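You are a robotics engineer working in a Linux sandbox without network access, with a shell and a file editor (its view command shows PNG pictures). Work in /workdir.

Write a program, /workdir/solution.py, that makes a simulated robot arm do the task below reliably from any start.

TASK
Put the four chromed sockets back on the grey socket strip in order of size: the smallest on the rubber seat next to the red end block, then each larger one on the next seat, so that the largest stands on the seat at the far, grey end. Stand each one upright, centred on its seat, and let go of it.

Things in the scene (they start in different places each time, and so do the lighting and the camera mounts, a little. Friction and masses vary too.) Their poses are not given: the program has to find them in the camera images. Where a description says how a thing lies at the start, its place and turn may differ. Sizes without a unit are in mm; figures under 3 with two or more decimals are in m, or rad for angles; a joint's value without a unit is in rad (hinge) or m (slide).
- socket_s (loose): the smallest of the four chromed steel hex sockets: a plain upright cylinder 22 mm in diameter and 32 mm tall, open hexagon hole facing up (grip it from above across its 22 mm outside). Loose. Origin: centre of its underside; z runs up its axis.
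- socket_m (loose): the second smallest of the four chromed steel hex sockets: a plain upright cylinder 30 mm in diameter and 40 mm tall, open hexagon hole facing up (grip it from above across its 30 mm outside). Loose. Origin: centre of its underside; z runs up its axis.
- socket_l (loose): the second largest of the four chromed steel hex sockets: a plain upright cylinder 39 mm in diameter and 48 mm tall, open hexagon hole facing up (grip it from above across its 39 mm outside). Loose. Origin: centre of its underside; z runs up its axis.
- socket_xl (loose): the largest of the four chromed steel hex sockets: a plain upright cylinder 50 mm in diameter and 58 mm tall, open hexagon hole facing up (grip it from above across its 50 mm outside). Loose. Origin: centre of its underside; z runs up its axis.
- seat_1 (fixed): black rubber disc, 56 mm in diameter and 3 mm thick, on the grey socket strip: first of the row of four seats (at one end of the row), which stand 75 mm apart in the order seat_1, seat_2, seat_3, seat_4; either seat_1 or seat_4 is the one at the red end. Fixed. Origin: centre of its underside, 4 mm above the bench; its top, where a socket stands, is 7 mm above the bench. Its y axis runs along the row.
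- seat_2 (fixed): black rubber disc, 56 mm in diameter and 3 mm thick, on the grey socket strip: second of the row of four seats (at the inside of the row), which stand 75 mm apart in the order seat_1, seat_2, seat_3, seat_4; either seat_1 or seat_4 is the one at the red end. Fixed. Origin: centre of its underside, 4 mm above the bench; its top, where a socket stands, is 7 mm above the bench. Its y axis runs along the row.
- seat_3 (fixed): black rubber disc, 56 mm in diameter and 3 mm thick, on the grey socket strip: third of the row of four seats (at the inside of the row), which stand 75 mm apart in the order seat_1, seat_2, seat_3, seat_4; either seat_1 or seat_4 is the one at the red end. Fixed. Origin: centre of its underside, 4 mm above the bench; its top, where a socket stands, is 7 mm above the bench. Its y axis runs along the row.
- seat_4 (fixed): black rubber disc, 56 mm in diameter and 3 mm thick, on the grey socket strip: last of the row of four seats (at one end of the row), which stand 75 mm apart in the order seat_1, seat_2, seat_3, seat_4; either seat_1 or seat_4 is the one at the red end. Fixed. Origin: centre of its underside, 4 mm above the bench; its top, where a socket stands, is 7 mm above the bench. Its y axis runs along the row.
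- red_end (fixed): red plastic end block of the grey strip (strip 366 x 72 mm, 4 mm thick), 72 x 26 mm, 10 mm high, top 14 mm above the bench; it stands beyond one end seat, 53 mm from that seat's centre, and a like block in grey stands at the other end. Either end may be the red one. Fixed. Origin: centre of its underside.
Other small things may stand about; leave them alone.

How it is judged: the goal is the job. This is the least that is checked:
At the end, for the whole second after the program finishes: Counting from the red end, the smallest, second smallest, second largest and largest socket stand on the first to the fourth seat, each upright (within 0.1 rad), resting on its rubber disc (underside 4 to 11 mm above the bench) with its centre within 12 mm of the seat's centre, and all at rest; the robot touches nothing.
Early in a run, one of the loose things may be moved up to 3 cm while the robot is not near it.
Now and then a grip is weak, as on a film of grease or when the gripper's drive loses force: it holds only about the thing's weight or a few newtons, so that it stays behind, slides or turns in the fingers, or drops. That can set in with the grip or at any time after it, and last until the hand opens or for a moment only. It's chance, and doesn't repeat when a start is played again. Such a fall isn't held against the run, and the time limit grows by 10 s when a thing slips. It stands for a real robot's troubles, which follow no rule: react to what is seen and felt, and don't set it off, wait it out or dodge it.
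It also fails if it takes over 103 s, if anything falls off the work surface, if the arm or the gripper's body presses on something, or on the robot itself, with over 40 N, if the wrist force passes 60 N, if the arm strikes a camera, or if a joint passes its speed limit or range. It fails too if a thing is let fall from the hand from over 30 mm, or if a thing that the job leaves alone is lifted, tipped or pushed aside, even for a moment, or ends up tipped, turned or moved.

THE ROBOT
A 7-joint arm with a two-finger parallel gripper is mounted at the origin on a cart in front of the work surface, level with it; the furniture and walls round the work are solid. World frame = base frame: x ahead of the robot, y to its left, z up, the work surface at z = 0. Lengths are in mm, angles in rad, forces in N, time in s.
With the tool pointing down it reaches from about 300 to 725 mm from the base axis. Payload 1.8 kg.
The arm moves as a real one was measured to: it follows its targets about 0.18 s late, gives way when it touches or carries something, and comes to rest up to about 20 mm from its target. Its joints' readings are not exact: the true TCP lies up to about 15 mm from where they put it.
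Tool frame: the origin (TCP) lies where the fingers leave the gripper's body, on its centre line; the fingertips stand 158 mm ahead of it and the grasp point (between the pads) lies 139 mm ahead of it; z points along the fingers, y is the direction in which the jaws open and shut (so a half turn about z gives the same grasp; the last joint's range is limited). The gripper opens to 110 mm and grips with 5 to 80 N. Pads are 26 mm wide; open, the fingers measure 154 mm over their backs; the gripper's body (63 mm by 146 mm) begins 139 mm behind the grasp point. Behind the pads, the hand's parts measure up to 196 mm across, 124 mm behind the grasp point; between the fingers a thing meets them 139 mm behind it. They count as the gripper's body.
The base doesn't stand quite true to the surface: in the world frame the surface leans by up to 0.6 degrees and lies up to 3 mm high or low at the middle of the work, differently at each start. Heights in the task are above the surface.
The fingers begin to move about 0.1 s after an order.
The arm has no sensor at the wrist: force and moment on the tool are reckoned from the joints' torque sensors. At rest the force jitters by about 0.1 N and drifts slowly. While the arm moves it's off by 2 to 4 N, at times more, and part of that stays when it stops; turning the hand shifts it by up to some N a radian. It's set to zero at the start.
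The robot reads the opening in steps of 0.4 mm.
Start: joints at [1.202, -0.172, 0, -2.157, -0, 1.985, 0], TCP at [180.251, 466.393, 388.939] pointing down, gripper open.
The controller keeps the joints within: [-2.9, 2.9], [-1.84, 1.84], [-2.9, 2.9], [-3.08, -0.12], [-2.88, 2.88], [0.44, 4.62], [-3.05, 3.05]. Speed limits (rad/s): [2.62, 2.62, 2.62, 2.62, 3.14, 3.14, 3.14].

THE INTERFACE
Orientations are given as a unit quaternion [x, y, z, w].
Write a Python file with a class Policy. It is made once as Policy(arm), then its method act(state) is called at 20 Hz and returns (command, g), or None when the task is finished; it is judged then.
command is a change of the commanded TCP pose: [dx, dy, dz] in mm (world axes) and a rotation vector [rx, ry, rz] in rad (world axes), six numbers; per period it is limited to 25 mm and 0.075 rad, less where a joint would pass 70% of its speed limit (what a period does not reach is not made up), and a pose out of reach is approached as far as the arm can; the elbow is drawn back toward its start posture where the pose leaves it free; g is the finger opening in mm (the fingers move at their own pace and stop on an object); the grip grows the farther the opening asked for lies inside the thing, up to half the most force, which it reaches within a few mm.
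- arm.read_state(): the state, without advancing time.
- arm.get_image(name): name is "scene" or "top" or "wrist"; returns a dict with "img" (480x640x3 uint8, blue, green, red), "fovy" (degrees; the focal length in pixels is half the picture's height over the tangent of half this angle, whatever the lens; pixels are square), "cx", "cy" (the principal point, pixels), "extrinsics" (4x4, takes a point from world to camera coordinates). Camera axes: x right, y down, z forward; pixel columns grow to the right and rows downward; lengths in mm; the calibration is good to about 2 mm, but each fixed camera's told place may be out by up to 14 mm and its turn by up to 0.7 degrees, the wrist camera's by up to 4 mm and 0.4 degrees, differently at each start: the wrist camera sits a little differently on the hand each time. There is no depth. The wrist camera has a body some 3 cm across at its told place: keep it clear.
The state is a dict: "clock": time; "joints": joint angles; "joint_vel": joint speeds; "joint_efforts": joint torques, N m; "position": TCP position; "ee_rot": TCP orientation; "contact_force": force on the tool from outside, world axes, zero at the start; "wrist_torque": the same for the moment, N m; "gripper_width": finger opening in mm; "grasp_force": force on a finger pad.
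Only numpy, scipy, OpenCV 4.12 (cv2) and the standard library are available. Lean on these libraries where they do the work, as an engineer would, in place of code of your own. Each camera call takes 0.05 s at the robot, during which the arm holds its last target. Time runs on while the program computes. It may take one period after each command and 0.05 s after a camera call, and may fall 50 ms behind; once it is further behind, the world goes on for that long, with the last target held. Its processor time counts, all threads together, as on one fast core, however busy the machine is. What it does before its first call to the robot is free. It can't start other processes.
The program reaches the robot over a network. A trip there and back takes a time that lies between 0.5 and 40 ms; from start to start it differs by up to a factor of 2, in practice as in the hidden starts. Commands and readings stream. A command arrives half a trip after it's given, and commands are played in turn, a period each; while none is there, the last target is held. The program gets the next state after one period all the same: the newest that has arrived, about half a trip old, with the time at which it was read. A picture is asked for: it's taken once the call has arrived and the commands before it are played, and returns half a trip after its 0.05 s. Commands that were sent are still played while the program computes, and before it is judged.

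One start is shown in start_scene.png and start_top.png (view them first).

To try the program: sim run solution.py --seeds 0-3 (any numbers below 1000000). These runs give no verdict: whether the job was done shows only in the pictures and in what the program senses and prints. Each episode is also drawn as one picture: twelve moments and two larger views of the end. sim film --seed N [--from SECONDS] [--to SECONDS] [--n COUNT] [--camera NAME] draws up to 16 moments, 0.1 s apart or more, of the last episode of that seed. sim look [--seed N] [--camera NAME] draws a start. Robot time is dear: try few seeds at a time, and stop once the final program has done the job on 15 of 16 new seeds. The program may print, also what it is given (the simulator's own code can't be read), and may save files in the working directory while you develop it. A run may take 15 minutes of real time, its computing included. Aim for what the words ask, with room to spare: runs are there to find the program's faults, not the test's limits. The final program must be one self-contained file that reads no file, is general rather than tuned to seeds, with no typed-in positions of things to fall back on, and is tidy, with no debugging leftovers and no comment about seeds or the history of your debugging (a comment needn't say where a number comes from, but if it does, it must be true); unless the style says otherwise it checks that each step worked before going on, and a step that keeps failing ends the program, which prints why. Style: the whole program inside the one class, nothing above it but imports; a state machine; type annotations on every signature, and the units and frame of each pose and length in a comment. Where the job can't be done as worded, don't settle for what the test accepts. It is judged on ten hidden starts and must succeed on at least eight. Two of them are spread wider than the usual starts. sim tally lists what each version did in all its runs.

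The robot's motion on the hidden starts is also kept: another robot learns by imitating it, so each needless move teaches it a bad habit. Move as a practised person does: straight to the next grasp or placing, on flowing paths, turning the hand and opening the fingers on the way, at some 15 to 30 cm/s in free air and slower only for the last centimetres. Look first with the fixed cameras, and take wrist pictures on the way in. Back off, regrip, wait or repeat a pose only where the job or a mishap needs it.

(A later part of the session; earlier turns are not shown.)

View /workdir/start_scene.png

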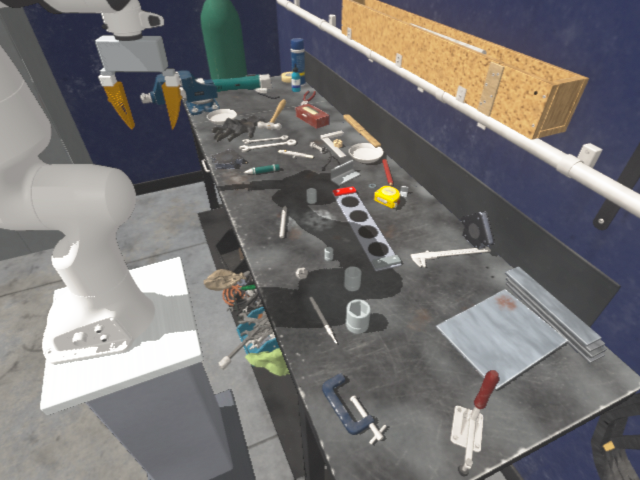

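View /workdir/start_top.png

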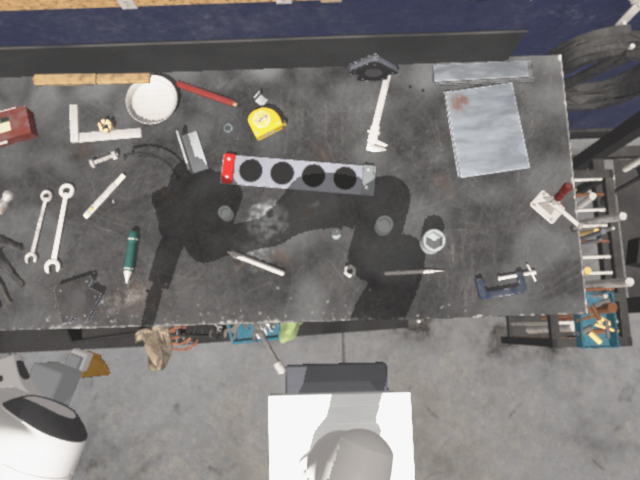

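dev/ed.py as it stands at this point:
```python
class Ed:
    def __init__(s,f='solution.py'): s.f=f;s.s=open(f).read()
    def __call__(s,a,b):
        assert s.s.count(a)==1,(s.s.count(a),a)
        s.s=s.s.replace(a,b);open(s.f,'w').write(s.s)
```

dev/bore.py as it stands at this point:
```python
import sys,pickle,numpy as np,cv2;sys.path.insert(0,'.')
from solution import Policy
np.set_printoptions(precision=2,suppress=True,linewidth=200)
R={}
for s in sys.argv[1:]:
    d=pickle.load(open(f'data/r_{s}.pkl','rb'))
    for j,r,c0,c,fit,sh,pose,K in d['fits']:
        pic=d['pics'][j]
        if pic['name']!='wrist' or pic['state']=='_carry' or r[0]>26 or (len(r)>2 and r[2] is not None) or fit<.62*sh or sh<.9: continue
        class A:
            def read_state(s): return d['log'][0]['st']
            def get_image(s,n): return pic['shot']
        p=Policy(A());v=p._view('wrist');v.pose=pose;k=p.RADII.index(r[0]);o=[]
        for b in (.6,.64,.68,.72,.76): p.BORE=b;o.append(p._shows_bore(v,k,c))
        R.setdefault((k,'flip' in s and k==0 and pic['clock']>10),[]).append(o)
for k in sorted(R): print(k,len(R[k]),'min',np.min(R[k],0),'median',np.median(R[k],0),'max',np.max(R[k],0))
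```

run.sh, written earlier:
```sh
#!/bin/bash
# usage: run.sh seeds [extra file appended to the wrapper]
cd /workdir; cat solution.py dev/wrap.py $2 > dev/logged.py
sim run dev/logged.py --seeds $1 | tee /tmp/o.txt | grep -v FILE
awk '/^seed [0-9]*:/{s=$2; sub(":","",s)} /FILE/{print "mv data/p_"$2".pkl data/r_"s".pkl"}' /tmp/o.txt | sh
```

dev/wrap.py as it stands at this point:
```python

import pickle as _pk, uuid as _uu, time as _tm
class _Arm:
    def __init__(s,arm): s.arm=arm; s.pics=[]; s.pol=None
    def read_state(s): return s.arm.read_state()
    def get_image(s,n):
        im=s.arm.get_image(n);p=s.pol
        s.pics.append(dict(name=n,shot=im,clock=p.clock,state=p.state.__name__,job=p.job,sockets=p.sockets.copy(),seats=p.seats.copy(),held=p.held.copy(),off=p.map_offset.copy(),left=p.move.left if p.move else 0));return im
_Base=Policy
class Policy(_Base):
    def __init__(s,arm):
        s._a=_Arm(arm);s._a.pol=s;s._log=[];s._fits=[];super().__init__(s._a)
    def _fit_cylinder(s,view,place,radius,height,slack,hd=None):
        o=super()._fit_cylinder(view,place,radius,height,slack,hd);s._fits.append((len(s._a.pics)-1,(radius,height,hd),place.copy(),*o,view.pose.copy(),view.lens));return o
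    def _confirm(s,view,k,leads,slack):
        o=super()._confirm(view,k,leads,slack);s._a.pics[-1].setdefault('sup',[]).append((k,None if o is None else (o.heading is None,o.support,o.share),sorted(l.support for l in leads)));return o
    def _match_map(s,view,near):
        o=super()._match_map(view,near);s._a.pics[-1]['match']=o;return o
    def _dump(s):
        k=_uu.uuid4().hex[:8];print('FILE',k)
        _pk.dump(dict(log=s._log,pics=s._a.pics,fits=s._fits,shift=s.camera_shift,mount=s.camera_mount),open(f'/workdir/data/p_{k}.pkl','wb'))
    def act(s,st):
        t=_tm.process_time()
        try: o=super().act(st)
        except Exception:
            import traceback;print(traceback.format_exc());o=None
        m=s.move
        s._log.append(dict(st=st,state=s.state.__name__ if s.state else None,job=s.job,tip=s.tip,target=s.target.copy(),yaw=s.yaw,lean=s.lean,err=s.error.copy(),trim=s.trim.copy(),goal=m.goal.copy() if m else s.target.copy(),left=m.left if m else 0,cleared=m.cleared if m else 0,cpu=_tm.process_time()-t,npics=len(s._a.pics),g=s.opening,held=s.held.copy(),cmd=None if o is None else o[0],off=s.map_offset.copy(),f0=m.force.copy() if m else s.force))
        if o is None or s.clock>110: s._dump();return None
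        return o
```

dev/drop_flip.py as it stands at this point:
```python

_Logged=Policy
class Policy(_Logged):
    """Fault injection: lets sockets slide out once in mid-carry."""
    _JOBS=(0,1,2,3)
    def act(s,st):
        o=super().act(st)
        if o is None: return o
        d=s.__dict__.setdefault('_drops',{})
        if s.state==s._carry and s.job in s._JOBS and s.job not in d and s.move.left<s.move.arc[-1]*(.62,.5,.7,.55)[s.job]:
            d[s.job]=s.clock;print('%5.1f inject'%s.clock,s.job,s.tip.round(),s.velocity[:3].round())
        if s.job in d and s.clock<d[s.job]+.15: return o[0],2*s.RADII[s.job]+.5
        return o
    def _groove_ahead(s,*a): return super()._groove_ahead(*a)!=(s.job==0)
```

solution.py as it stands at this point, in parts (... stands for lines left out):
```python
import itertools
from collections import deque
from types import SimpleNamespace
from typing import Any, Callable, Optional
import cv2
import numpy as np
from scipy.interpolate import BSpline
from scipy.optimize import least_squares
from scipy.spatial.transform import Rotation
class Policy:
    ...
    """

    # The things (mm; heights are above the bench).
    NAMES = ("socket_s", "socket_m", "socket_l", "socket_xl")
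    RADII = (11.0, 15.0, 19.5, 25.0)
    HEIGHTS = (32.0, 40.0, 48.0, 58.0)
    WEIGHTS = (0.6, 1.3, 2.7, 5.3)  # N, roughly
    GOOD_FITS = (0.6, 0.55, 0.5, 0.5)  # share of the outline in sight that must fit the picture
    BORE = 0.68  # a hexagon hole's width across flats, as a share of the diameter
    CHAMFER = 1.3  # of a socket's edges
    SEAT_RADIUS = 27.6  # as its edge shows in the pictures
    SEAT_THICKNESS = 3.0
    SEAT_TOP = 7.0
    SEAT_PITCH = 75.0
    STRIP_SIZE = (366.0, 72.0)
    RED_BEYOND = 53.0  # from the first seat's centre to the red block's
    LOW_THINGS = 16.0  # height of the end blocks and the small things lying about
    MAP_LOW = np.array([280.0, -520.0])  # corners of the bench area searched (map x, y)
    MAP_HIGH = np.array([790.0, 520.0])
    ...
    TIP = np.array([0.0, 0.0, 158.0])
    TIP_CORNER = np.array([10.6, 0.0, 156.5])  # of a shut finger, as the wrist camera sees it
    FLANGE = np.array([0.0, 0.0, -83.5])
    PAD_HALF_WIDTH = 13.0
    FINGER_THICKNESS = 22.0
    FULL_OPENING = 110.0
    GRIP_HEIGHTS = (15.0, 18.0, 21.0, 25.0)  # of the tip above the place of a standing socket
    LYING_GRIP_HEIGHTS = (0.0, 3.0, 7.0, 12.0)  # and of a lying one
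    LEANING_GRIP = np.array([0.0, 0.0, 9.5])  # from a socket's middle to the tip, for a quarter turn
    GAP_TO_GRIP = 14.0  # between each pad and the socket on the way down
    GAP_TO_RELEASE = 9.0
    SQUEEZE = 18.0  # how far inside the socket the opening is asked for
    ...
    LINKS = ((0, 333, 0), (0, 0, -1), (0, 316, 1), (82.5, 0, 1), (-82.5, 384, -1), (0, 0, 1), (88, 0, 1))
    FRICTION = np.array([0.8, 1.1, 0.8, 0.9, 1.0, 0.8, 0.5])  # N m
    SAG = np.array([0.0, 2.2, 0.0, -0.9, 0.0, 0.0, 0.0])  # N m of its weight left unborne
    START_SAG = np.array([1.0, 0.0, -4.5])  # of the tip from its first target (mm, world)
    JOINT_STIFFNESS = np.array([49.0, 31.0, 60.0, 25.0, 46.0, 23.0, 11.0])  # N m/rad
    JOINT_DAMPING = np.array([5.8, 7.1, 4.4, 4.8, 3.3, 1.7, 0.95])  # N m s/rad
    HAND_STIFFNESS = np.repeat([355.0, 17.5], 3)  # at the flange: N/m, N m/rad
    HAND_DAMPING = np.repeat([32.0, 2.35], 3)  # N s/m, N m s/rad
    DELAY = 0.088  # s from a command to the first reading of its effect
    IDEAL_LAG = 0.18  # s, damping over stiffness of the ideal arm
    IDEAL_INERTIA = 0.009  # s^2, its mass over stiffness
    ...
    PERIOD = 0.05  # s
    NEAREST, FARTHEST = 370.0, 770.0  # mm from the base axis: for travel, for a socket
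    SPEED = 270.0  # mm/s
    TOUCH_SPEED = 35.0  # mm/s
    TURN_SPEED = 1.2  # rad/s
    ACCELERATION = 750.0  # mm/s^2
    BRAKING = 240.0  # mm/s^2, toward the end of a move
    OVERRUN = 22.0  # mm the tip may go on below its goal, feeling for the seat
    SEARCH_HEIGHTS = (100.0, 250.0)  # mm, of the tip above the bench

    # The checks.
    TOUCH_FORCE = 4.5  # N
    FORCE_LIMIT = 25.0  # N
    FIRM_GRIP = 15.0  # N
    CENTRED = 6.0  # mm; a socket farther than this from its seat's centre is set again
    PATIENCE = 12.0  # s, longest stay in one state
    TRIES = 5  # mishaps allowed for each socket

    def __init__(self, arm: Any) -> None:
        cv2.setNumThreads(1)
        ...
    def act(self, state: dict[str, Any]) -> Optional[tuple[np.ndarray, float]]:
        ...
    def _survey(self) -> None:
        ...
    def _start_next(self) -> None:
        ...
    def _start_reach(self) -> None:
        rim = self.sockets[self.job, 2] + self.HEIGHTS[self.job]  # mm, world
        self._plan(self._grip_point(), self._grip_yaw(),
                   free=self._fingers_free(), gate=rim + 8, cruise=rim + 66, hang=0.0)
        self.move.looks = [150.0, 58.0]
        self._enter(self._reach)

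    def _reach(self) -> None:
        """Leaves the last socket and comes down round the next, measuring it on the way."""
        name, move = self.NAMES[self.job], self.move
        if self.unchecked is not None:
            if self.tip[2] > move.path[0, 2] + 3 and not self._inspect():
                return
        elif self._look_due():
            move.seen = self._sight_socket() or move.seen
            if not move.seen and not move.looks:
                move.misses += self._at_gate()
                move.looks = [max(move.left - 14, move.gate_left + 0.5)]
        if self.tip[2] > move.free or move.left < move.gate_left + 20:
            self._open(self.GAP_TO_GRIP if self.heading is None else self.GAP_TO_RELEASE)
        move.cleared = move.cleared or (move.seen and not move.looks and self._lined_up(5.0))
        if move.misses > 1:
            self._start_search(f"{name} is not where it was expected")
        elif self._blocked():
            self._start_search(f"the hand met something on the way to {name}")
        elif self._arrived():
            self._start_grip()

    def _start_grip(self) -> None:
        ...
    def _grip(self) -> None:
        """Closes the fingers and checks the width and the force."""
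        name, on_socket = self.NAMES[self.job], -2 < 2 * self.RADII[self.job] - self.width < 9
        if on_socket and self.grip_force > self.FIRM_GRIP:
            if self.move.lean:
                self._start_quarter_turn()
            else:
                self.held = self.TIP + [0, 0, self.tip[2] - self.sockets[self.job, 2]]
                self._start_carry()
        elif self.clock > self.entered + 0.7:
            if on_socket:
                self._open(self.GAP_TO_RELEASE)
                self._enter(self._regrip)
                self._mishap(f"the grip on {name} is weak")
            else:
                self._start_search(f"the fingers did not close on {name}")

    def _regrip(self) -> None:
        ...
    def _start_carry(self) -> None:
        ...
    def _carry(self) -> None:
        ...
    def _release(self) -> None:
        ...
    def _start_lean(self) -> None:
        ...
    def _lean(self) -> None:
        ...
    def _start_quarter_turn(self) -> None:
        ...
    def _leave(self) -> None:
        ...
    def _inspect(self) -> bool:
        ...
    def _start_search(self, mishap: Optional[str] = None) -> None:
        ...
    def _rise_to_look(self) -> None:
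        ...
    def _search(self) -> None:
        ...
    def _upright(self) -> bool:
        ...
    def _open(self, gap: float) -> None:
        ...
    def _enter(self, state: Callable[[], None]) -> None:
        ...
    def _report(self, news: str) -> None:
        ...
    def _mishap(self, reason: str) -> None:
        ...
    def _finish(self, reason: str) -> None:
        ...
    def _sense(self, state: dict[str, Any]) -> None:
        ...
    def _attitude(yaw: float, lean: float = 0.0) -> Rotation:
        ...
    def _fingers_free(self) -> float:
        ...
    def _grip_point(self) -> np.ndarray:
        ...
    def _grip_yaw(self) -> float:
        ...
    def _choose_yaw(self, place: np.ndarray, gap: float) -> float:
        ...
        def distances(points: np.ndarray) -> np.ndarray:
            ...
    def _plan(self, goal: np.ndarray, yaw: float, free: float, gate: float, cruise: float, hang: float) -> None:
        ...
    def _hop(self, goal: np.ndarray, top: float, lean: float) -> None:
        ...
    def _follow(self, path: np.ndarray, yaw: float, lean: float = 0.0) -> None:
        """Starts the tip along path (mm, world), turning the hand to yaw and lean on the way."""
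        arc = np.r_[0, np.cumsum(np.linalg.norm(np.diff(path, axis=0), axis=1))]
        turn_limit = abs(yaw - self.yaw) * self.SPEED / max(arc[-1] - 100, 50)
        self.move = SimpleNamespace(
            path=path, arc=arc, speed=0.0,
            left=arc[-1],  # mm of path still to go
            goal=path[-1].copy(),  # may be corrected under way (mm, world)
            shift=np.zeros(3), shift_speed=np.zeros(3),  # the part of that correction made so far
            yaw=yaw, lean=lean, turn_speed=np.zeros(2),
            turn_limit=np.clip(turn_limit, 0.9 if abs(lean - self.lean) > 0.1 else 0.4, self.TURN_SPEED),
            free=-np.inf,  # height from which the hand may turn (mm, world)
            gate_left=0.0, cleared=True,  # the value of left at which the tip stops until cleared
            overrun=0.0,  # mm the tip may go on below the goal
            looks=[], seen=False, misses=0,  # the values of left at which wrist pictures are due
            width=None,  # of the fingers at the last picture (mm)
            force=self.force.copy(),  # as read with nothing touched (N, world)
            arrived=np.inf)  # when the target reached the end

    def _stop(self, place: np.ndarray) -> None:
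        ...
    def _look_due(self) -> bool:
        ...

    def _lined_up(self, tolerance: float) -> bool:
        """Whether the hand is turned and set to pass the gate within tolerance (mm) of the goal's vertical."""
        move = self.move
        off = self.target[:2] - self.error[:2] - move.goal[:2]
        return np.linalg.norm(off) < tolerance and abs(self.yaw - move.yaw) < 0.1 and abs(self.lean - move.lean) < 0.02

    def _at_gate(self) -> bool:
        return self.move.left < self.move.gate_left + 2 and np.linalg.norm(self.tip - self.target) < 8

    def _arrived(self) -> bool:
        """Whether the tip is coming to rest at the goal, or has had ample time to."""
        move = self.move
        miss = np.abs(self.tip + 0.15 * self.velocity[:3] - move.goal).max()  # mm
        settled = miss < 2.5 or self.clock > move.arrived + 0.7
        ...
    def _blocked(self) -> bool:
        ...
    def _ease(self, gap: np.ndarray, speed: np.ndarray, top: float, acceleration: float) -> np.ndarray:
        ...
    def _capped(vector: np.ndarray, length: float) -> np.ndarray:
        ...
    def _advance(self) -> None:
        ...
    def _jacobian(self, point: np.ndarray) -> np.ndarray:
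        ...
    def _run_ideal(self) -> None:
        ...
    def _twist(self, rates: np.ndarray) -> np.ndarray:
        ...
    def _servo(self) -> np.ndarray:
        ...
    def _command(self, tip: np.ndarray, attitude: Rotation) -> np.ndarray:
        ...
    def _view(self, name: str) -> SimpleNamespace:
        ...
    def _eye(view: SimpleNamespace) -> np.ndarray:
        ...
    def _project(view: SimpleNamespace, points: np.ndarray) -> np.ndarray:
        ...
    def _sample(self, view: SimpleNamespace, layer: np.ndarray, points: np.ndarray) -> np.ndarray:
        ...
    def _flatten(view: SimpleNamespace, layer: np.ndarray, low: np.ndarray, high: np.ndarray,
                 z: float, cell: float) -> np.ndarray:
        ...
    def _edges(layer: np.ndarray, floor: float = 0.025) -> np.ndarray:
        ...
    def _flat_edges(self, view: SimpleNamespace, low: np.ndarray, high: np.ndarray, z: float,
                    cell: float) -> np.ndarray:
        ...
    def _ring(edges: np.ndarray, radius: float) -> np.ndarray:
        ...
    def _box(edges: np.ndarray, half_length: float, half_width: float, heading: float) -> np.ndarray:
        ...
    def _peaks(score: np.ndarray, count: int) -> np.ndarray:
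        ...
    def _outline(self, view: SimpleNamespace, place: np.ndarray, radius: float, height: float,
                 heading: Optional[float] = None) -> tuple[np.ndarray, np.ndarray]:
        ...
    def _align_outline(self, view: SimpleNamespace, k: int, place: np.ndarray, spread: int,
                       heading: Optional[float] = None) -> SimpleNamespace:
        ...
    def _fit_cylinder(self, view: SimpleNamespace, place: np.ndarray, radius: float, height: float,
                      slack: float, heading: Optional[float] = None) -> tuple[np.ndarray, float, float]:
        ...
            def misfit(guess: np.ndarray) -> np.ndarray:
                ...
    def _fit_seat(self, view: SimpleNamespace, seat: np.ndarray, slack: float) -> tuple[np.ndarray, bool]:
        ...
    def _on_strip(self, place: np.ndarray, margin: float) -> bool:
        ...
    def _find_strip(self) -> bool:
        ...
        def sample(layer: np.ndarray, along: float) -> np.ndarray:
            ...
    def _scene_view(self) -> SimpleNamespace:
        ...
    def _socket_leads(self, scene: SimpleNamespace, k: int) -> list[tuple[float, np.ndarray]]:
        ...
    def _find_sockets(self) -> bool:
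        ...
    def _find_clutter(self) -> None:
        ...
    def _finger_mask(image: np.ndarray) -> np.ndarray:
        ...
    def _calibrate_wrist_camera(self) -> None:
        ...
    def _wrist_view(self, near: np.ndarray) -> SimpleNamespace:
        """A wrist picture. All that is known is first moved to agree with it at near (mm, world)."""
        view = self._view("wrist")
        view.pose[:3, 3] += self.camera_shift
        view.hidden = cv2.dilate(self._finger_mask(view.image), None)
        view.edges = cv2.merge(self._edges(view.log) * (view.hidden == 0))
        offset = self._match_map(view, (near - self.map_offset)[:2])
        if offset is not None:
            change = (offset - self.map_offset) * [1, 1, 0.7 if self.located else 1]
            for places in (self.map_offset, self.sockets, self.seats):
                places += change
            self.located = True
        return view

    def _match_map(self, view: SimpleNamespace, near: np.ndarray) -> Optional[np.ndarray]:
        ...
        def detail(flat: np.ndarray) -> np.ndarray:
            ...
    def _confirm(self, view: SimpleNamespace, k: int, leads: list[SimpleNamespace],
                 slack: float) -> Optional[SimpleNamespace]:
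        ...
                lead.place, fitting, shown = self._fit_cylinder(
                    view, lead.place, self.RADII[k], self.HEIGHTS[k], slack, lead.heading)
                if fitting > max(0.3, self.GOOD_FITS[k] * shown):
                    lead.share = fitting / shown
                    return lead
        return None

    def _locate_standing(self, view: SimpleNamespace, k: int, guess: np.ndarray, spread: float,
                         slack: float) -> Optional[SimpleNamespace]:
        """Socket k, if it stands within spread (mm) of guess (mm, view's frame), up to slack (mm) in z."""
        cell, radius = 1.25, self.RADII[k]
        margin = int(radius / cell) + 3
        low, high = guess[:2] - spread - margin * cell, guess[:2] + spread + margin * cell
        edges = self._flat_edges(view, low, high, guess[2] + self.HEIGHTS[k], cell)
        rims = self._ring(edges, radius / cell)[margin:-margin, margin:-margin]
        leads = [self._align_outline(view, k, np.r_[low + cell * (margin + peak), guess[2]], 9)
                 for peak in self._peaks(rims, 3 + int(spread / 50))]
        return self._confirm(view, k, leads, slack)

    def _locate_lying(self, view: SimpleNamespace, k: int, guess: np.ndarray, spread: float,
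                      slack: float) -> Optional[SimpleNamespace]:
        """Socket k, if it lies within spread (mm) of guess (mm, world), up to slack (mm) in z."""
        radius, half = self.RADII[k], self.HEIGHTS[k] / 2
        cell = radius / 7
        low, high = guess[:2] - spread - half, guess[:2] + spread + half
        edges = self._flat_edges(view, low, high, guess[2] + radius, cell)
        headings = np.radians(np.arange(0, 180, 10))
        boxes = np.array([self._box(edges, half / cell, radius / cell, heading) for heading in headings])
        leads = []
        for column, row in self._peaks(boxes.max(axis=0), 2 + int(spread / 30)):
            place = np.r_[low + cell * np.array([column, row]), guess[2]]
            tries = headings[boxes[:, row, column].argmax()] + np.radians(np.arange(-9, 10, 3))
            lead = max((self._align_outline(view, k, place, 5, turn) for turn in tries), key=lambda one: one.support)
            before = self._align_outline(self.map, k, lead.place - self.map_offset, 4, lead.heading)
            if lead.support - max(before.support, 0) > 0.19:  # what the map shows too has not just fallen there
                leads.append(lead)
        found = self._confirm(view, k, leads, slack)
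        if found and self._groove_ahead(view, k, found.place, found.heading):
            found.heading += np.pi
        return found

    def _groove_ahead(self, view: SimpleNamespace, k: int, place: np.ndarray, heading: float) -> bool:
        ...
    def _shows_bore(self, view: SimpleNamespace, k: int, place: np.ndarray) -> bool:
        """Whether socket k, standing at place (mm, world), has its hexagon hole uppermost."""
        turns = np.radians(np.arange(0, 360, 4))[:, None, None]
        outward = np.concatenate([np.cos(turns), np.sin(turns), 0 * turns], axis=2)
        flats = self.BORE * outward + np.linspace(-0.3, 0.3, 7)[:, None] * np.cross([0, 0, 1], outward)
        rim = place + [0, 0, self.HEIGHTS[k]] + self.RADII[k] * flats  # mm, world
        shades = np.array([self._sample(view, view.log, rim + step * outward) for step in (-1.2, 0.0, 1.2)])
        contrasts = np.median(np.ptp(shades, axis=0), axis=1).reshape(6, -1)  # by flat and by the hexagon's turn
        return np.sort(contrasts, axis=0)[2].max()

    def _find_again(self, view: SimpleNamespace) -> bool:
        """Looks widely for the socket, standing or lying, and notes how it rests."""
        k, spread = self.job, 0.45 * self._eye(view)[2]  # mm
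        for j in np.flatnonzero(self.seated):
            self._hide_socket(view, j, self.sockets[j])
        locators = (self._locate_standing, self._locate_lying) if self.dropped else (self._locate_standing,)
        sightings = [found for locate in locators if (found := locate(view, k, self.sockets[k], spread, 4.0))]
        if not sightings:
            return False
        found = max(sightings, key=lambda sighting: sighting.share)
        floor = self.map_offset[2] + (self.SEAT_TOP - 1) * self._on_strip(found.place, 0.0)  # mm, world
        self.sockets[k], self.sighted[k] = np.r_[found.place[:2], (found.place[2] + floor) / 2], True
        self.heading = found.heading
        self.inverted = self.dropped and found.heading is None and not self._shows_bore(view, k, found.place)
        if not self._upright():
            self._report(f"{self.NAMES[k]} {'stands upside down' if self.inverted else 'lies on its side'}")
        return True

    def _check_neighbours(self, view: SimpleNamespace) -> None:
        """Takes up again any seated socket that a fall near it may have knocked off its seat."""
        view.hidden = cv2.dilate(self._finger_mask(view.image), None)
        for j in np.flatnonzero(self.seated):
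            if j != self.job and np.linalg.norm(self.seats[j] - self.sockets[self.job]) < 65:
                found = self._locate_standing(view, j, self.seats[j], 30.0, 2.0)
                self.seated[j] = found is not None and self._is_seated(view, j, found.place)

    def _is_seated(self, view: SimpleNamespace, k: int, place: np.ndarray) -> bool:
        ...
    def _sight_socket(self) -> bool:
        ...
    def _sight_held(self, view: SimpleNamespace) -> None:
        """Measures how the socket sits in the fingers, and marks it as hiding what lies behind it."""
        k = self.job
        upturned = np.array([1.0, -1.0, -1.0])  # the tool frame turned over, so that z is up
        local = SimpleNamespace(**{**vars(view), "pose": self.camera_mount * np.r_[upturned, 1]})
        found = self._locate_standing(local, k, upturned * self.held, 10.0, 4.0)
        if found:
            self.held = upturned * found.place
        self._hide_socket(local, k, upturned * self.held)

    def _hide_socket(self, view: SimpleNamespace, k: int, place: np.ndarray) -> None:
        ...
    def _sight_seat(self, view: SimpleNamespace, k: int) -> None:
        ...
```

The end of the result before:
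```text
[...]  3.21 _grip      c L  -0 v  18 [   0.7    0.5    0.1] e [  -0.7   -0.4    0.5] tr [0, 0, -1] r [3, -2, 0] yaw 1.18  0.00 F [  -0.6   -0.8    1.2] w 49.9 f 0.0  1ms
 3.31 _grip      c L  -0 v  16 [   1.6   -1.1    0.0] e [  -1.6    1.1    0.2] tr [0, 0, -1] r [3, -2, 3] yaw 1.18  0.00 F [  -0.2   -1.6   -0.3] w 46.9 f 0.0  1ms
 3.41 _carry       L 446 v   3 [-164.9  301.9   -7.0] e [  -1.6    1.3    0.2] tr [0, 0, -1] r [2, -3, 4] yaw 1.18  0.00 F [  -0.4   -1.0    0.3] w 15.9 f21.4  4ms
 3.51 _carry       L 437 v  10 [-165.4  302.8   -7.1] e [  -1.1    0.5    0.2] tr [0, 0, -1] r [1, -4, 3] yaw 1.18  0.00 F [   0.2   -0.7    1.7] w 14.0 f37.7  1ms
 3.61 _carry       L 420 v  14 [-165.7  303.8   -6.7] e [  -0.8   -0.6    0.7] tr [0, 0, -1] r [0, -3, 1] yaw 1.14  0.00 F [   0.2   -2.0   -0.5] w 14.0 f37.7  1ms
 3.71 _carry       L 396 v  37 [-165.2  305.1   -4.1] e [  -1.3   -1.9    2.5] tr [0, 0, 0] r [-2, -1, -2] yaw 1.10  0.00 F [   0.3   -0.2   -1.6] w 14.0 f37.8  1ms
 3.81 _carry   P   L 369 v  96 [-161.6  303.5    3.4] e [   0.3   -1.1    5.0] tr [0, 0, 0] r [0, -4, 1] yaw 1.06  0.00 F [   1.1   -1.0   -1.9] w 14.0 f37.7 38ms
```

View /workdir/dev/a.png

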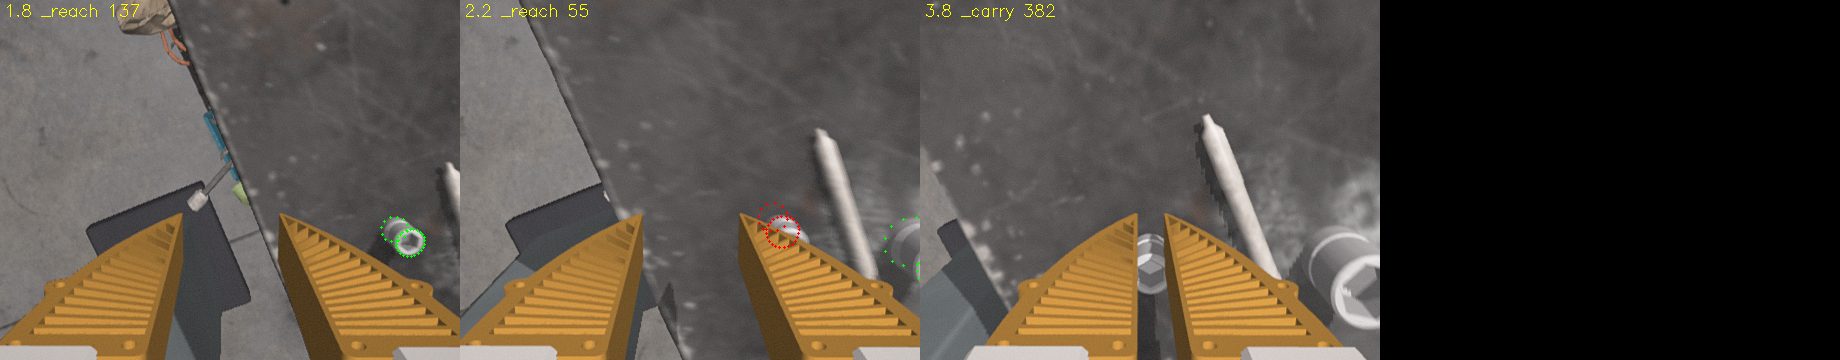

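```bash
cd /workdir && export OMP_NUM_THREADS=1; cat > dev/acc.py <<'E'
import sys,pickle,numpy as np,cv2;sys.path.insert(0,'.')
from solution import Policy
from multiprocessing import Pool
np.set_printoptions(precision=2,suppress=True,linewidth=200)
def one(s):
    d=pickle.load(open(f'data/r_{s}.pkl','rb'));out=[]
    for j,pic in enumerate(d['pics']):
        if pic['name']!='wrist' or pic['state'] in('_carry','_survey'): continue
        class A:
            def read_state(s): return d['log'][0]['st']
            def get_image(s,n): return pic['shot']
        good={f[1][0]:f[3] for f in d['fits'] if f[0]==j and f[4]>max(.3,.5*f[5]) and (len(f[1])<3 or f[1][2] is None)} if s!='4' else {}
        class P(Policy):
            def _match_map(s,*a): return None
            def _confirm(p,v,k,leads,slack):
                for l in leads:
                    if l.support<.1: continue
                    q,f,sh=p._fit_cylinder(v,l.place,p.RADII[k],p.HEIGHTS[k],slack)
                    g=good.get(p.RADII[k]);dist=np.linalg.norm((q-(g if g is not None else pic['sockets'][k]+(pic['match']-pic['off'] if pic.get('match') is not None else 0)))[:2])
                    lab=1 if dist<(1.5 if g is not None else 0) else 0 if dist>40 or s=='4' else -1
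                    out.append([int(s[:2]),pic['clock'],k,lab,l.support,f,sh])
        p=P(A());p.camera_shift=d['shift'];v=p._wrist_view(np.zeros(3));e=p._eye(v)
        z=pic['match'][2] if pic.get('match') is not None else pic['off'][2]
        for k in range(4):
            p._locate_standing(v,k,np.r_[e[:2],z],170,3)
            if p.RADII[k] in good: p._locate_standing(v,k,good[p.RADII[k]],3,2)
    return out
R=np.array(sum(Pool(4).map(one,sys.argv[1:]),[]));np.save('data/acc.npy',R)
E
python dev/acc.py 3 4 5 6 7 8 9 10 12 13 11flip; python - <<'E'
import numpy as np
np.set_printoptions(precision=2,suppress=True,linewidth=200)
R=np.load('/workdir/data/acc.npy');R=R[R[:,6]>.5]
sc=(2*R[:,4]+R[:,5])/R[:,6];R=np.c_[R,sc]
T=R[R[:,3]==1];F=R[R[:,3]==0];print(len(T),len(F));print(T[np.argsort(T[:,7])[:14]]);print(F[np.argsort(-F[:,7])[:14]])
E
```

```text
256 1472
[[13.    5.7   0.    1.    0.21  0.51  1.    0.93]
 [13.    5.7   0.    1.    0.21  0.55  1.    0.97]
 [ 3.   19.92  2.    1.    0.28  0.53  1.    1.08]
 [12.    3.85  2.    1.    0.15  0.35  0.57  1.12]
 [11.   40.88  2.    1.    0.22  0.37  0.7   1.18]
 [ 3.   19.92  2.    1.    0.31  0.57  1.    1.18]
 [11.    1.75  0.    1.    0.19  0.82  1.    1.19]
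 [11.   40.88  2.    1.    0.22  0.4   0.7   1.21]
 [11.   40.88  2.    1.    0.22  0.37  0.67  1.21]
 [ 3.   26.18  3.    1.    0.24  0.72  1.    1.21]
 [ 9.   23.68  3.    1.    0.35  0.64  1.    1.34]
 [ 9.    3.35  0.    1.    0.26  0.52  0.76  1.37]
 [ 7.   18.21  2.    1.    0.36  0.65  1.    1.38]
 [ 7.   18.21  2.    1.    0.37  0.64  1.    1.39]]
[[ 4.    2.77  2.    0.    0.56  0.94  1.    2.05]
 [ 4.    2.29  2.    0.    0.45  0.7   0.84  1.91]
 [ 6.   18.38  0.    0.    0.43  0.69  1.    1.54]
 [ 9.    3.35  0.    0.    0.43  0.68  1.    1.54]
 [ 7.    1.95  0.    0.    0.37  0.71  1.    1.45]
 [11.   40.88  2.    0.    0.41  0.62  1.    1.43]
 [ 9.   12.34  0.    0.    0.4   0.63  1.    1.42]
 [11.   53.28  1.    0.    0.38  0.64  1.    1.4 ]
 [ 5.   16.07  1.    0.    0.32  0.72  1.    1.35]
 [10.   19.28  1.    0.    0.33  0.68  1.    1.34]
 [ 5.   13.14  2.    0.    0.33  0.67  1.    1.34]
 [11.   21.73  1.    0.    0.34  0.66  1.    1.34]
 [ 6.   18.86  2.    0.    0.34  0.65  1.    1.33]
 [ 6.   17.59  0.    0.    0.35  0.62  1.    1.33]]
```

```bash
cd /workdir && export OMP_NUM_THREADS=1; sed -i 's/out.append(\[int(s\[:2\]),pic\[.clock.\],k,lab,l.support,f,sh\])/out.append([int(s[:2]),pic["clock"],k,lab,l.support,f,sh,j,*p._project(v,q+[0,0,p.HEIGHTS[k]]),p.RADII[k]*451\/(p._eye(v)[2]-q[2]-p.HEIGHTS[k])])/' dev/acc.py; python dev/acc.py 3 4 5 6 7 8 9 10 12 13 11flip; python - <<'E'
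import numpy as np,pickle,cv2
R=np.load('/workdir/data/acc.npy');R=R[R[:,6]>.5]
sc=(2*R[:,4]+R[:,5])/R[:,6];R=np.c_[R,sc]
T=R[R[:,3]==1];F=R[R[:,3]==0];ims=[];D={}
for r in list(F[np.argsort(-F[:,-1])[:40]])+list(T[np.argsort(T[:,-1])[:10]]):
    s=int(r[0]);s='11flip' if s==11 else s
    if s not in D: D[s]=pickle.load(open(f'/workdir/data/r_{s}.pkl','rb'))
    im=cv2.resize(cv2.getRectSubPix(D[s]['pics'][int(r[7])]['shot']['img'],(120,120),(r[8],r[9])),(180,180))
    cv2.circle(im,(90,90),int(r[10]*1.5),(0,255,0) if r[3] else (0,0,255),1);cv2.putText(im,'k%d %.2f %.2f %.2f'%(r[2],r[4],r[5],r[-1]),(2,12),0,.45,(0,255,255));ims.append(im)
cv2.imwrite('/workdir/dev/a.png',np.vstack([np.hstack(ims[j:j+10]) for j in range(0,50,10)]))
E
```

View /workdir/dev/a.png

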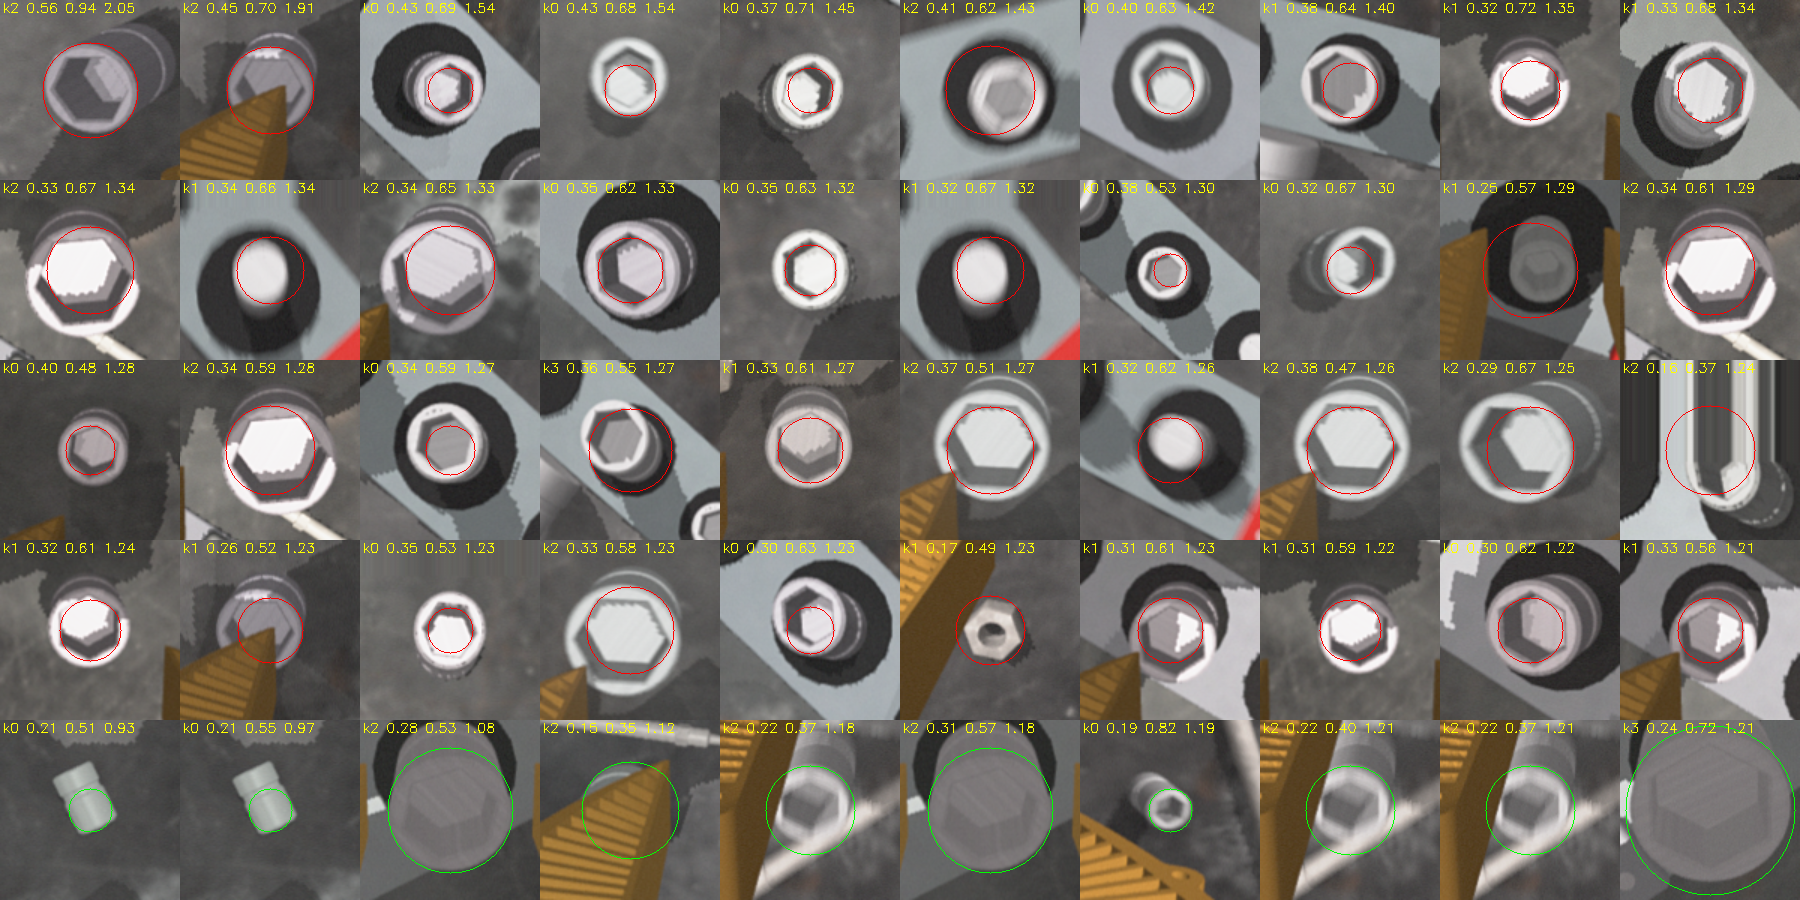

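```bash
cd /workdir && export OMP_NUM_THREADS=1; python - <<'E'
import sys;sys.path.insert(0,'dev')
from ed import Ed
r=Ed()
r("view.edges = cv2.merge(self._edges(view.log) * (view.hidden == 0))","view.edges = cv2.merge(self._edges(view.log, 0.012) * (view.hidden == 0))")
r("    BORE = 0.68  # a hexagon hole's width across flats, as a share of the diameter\n","    BORES = (6.8, 9.8, 13.6, 18.0)  # from the axis to the flats of the hexagon hole\n")
r('''        flats = self.BORE * outward + np.linspace(-0.3, 0.3, 7)[:, None] * np.cross([0, 0, 1], outward)
        rim = place + [0, 0, self.HEIGHTS[k]] + self.RADII[k] * flats  # mm, world
        shades = np.array([self._sample(view, view.log, rim + step * outward) for step in (-1.2, 0.0, 1.2)])
        contrasts = np.median(np.ptp(shades, axis=0), axis=1).reshape(6, -1)  # by flat and by the hexagon's turn
''','''        flats = outward + np.linspace(-0.4, 0.4, 11)[:, None] * np.cross([0, 0, 1], outward)
        rim = place + [0, 0, self.HEIGHTS[k]] + self.BORES[k] * flats  # mm, world
        shades = np.array([self._sample(view, view.log, rim + step * outward) for step in (-1.4, 0.0, 1.4)])
        contrasts = np.abs(np.median(np.diff(shades, axis=0), axis=2)).sum(axis=0).reshape(6, -1)  # by flat and turn
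''')
r=Ed('dev/bore.py')
r("for b in (.6,.64,.68,.72,.76): p.BORE=b;o.append(p._shows_bore(v,k,c))","o=[p._shows_bore(v,k,c)]+[p._shows_bore(v,k,c+dd) for dd in ([60,0,0],[0,60,0],[0,-60,0])]")
r("print(k,len(R[k]),","print(k,len(R[k]),np.sort(np.array(R[k])[:,0])[:5].round(3).tolist(),")
r=Ed('dev/acc.py')
r("                    out.append(","                    if lab==0 and (np.linalg.norm((pic['sockets']+(pic['match']-pic['off'] if pic.get('match') is not None else 0)-q)[:,:2],axis=1).min()<25 and (s!='4' or k)): lab=-1\n                    out.append(")
E
python dev/bore.py 3 5 6 7 8 9 10 12 11flip;python dev/acc.py 3 4 5 6 7 8 9 10 12 11flip; python - <<'E'
import numpy as np
np.set_printoptions(precision=2,suppress=True,linewidth=200)
R=np.load('/workdir/data/acc.npy')[:,:7];R=R[R[:,5]>.28]
sc=(2*R[:,4]+R[:,5])/(.25+.75*R[:,6]);R=np.c_[R,sc]
T=R[R[:,3]==1];F=R[R[:,3]==0];print(len(T),len(F));print(T[np.argsort(T[:,7])[:14]]);print(F[np.argsort(-F[:,7])[:20]]);print(np.percentile(F[:,7],[50,90,99]),np.percentile(T[:,7],[5,20,50]))
E
```

```text
(0, False) 19 [0.07699999958276749, 0.07800000160932541, 0.12800000607967377, 0.13099999725818634, 0.3140000104904175] min [0.08 0.02 0.01 0.  ] median [0.52 0.04 0.03 0.04] max [0.84 0.09 0.11 0.23]
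(0, True) 4 [0.007000000216066837, 0.00800000037997961, 0.00800000037997961, 0.00800000037997961] min [0.01 0.02 0.03 0.02] median [0.01 0.03 0.04 0.03] max [0.01 0.04 0.06 0.1 ]
(1, False) 27 [0.07500000298023224, 0.08500000089406967, 0.11800000071525574, 0.14000000059604645, 0.18700000643730164] min [0.08 0.   0.01 0.  ] median [0.43 0.03 0.03 0.04] max [0.7  0.07 0.13 0.14]
(2, False) 25 [0.0689999982714653, 0.07199999690055847, 0.12300000339746475, 0.1720000058412552, 0.3479999899864197] min [0.07 0.02 0.02 0.01] median [0.5  0.03 0.03 0.03] max [0.85 0.06 0.18 0.09]
(3, False) 23 [0.07500000298023224, 0.0820000022649765, 0.13300000131130219, 0.16300000250339508, 0.18700000643730164] min [0.07 0.   0.02 0.01] median [0.43 0.03 0.03 0.03] max [0.79 0.05 0.04 0.08]
248 1066
[[12.    3.85  2.    1.    0.16  0.35  0.57  0.98]
 [ 3.   19.92  2.    1.    0.29  0.53  1.    1.11]
 [11.   40.88  2.    1.    0.25  0.37  0.7   1.12]
 [11.   40.88  2.    1.    0.24  0.37  0.67  1.14]
 [11.   40.88  2.    1.    0.25  0.4   0.7   1.15]
 [11.    1.75  0.    1.    0.19  0.82  1.    1.21]
 [ 3.   19.92  2.    1.    0.32  0.57  1.    1.21]
 [ 9.    3.35  0.    1.    0.28  0.52  0.76  1.32]
 [ 3.   26.18  3.    1.    0.27  0.82  1.    1.36]
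 [ 9.   23.68  3.    1.    0.38  0.64  1.    1.4 ]
 [ 7.   18.21  2.    1.    0.4   0.65  1.    1.45]
 [ 3.   14.22  1.    1.    0.4   0.66  1.    1.46]
 [ 7.   18.21  2.    1.    0.41  0.64  1.    1.46]
 [11.    5.91  2.    1.    0.44  0.58  1.    1.46]]
[[ 9.    2.86  0.    0.    0.34  0.67  1.    1.36]
 [11.    6.33  1.    0.    0.29  0.57  1.    1.15]
 [ 4.    5.4   0.    0.    0.28  0.56  1.    1.13]
 [11.   51.06  1.    0.    0.18  0.49  0.68  1.13]
 [11.   21.73  0.    0.    0.28  0.55  1.    1.11]
 [ 4.    2.77  0.    0.    0.27  0.57  1.    1.11]
 [11.   53.28  0.    0.    0.22  0.67  1.    1.1 ]
 [11.   41.31  1.    0.    0.26  0.57  1.    1.08]
 [ 6.   18.86  2.    0.    0.26  0.56  1.    1.07]
 [ 8.   15.23  0.    0.    0.28  0.51  1.    1.07]
 [ 4.    2.29  0.    0.    0.22  0.54  0.9   1.06]
 [11.   25.98  1.    0.    0.28  0.51  1.    1.06]
 [10.    8.23  0.    0.    0.23  0.59  1.    1.05]
 [ 4.    9.44  0.    0.    0.27  0.51  1.    1.05]
 [11.   53.87  0.    0.    0.24  0.56  1.    1.05]
 [ 5.    7.65  0.    0.    0.2   0.53  0.85  1.05]
 [ 7.   19.34  2.    0.    0.2   0.35  0.63  1.04]
 [11.   41.31  0.    0.    0.21  0.61  1.    1.03]
 [ 4.    5.62  0.    0.    0.28  0.48  1.    1.03]
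 [ 3.   20.95  0.    0.    0.26  0.51  1.    1.03]]
[0.69 0.87 1.06] [1.46 1.7  1.91]
```

```bash
cd /workdir && export OMP_NUM_THREADS=1; python - <<'E'
import sys;sys.path.insert(0,'dev')
from ed import Ed
r=Ed()
r("    GOOD_FITS = (0.6, 0.55, 0.5, 0.5)  # share of the outline in sight that must fit the picture\n","")
r("        return np.sort(contrasts, axis=0)[2].max()\n","        return np.sort(contrasts, axis=0)[2].max() > 0.04  # four of the six flats show\n")
a=r.s.index("    def _confirm(");b=r.s.index("    def _locate_standing(")
r(r.s[a:b],'''    def _confirm(self, view: SimpleNamespace, k: int, leads: list[SimpleNamespace], guess: np.ndarray,
                 slack: float) -> Optional[SimpleNamespace]:
        """The best supported lead that socket k fits, with its place refined and its evidence added.

        The farther it is from guess (mm, view's frame), the more evidence is asked for.
        """
        for lead in sorted(leads, key=lambda lead: -lead.support)[:2]:
            if lead.support > 0.12:
                lead.place, fitting, shown = self._fit_cylinder(
                    view, lead.place, self.RADII[k], self.HEIGHTS[k], slack, lead.heading)
                lead.evidence = (2 * lead.support + fitting) / (0.25 + 0.75 * shown)
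                needed = (1.0 if self.sighted[k] else 1.1) + np.linalg.norm(lead.place - guess) / 200
                if fitting > 0.3 and lead.evidence > min(needed, 1.3):
                    return lead
        return None

''')
r("        return self._confirm(view, k, leads, slack)","        return self._confirm(view, k, leads, guess, slack)")
r("found = self._confirm(view, k, leads, slack)","found = self._confirm(view, k, leads, guess, slack)")
r("sighting.share","sighting.evidence")
r('''        for j in np.flatnonzero(self.seated):
            self._hide_socket(view, j, self.sockets[j])
        locators = (self._locate_standing, self._locate_lying) if self.dropped else (self._locate_standing,)
        sightings = [found for locate in locators if (found := locate(view, k, self.sockets[k], spread, 4.0))]
''','''        masked = SimpleNamespace(**{**vars(view), "hidden": view.hidden.copy()})
        for j in np.flatnonzero(np.arange(4) != k):
            self._hide_socket(masked, j, self.sockets[j])
        locators = (self._locate_standing, self._locate_lying) if self.dropped else (self._locate_standing,)
        sightings = [locate(masked, k, self.sockets[k], spread, 4.0) for locate in locators]
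        sightings = [found for found in sightings if found and not self._taken(found.place, k)]
''')
r('''        view.hidden = cv2.dilate(self._finger_mask(view.image), None)
        for j in np.flatnonzero(self.seated):
            if j != self.job''','''        for j in np.flatnonzero(self.seated):
            if j != self.job''')
r('''            if found:
                moved |=''','''            if found and not self._taken(found.place, j):
                moved |=''')
r('''    def _find_again(''','''    def _taken(self, place: np.ndarray, k: int) -> bool:
        """Whether a socket other than k is at place (mm, world); its hole looks like a smaller socket."""
        return np.delete(np.linalg.norm((self.sockets - place)[:, :2], axis=1), k).min() < 20

    def _find_again(''')
r("upturned * self.held, 10.0, 4.0)","upturned * self.held, 14.0, 4.0)")
r("        self.move.looks = [150.0, 58.0]\n","        self.move.looks = [150.0] if self.move.left > 170 else []\n")
r('''            move.seen = self._sight_socket() or move.seen
            if not move.seen and not move.looks:
                move.misses += self._at_gate()
                move.looks = [max(move.left - 14, move.gate_left + 0.5)]
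''','''            self._sight_socket()
        elif not move.seen and self._over_goal():
            move.seen = self._sight_socket()
            move.misses += not move.seen
''')
r("(move.seen and not move.looks and self._lined_up(5.0))","(move.seen and self._lined_up(5.0))")
r("if move.misses > 1:","if move.misses > 2:")
r('''    def _at_gate(self) -> bool:
        return self.move.left < self.move.gate_left + 2 and np.linalg.norm(self.tip - self.target) < 8
''','''    def _over_goal(self) -> bool:
        """Whether a picture taken now will show the goal between the fingers; stricter after each miss."""
        move = self.move
        off = np.linalg.norm((self.tip + 0.1 * self.velocity[:3] - move.goal)[:2])  # mm
        return move.left < move.gate_left + 35 / (1 + move.misses) ** 2 and off < 25 / (1 + move.misses)
''')
r('''        name, on_socket = self.NAMES[self.job], -2 < 2 * self.RADII[self.job] - self.width < 9
''','''        name, bend = self.NAMES[self.job], 2 * self.RADII[self.job] - self.width  # mm the fingers give way
        on_socket = -2 < bend < (7 if self._upright() else 10)  # they give more near their tips and edges
''')
r("FIRM_GRIP = 15.0","FIRM_GRIP = 30.0")
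r("            looks=[], seen=False, misses=0,  # the values of left at which wrist pictures are due\n","            looks=[],  # the values of left at which wrist pictures are due\n            seen=False, misses=0,  # how the close look at the goal has gone\n")
r=Ed('dev/wrap.py')
r("def _confirm(s,view,k,leads,slack):\n        o=super()._confirm(view,k,leads,slack)","def _confirm(s,view,k,leads,g,slack):\n        o=super()._confirm(view,k,leads,g,slack)");r("o.share","o.evidence")
r=Ed('dev/acc.py');r("leads,slack):","leads,g_,slack):")
E
sed -i 's/_JOBS=(0,1,2,3)/_JOBS=(0,)/; s/def _groove_ahead.*/def _groove_ahead(s,*a): return super()._groove_ahead(*a)!=(not s.__dict__.get("_was"))\n    def _start_lean(s): s._was=1;super()._start_lean()/' dev/drop_flip.py; dev/run.sh 12 dev/drop_flip.py; dev/run.sh 4
```

```text
seed 12: ran (62.68 s, 0.61 s of it while the program computed)
  peaks (forces smoothed over 0.04 s; joint_speed as a share of its limit): {'wrist_N': 9.49, 'joint_speed': 0.46}
  printed:
      5.8 inject 0 [ 468. -268.   66.] [ 85. 102. 119.]
      6.3 s  socket_s slipped out of the fingers
      7.4 s  socket_s lies on its side
     18.1 s  socket_s stands upside down
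     28.2 s  socket_s lies on its side
     37.5 s  socket_s stands 11.0 mm from its seat's centre
     40.9 s  socket_s stands 0.9 mm from its seat's centre
     46.7 s  socket_m stands 3.6 mm from its seat's centre
     52.7 s  socket_l stands 0.5 mm from its seat's centre
     55.5 s  socket_xl slipped out of the fingers
     58.0 s  socket_xl met something on the way
     60.6 s  socket_xl stands 2.0 mm from its seat's centre
     61.3 s  all four sockets stand on their seats
seed 12 drawn, picture: /workdir/pics/film_37_12.png
1 run
seed 4: ran (29.51 s, 0.3 s of it while the program computed)
  peaks (forces smoothed over 0.04 s; joint_speed as a share of its limit): {'wrist_N': 11.04, 'joint_speed': 0.26}
  printed:
      6.8 s  socket_s stands 2.7 mm from its seat's centre
      8.9 s  socket_m met something on the way
     12.1 s  socket_m stands 0.3 mm from its seat's centre
     17.9 s  socket_l stands 2.9 mm from its seat's centre
     21.7 s  socket_xl slipped out of the fingers
     27.5 s  socket_xl stands 3.4 mm from its seat's centre
     28.2 s  all four sockets stand on their seats
seed 4 drawn, picture: /workdir/pics/film_38_4.png
1 run
```

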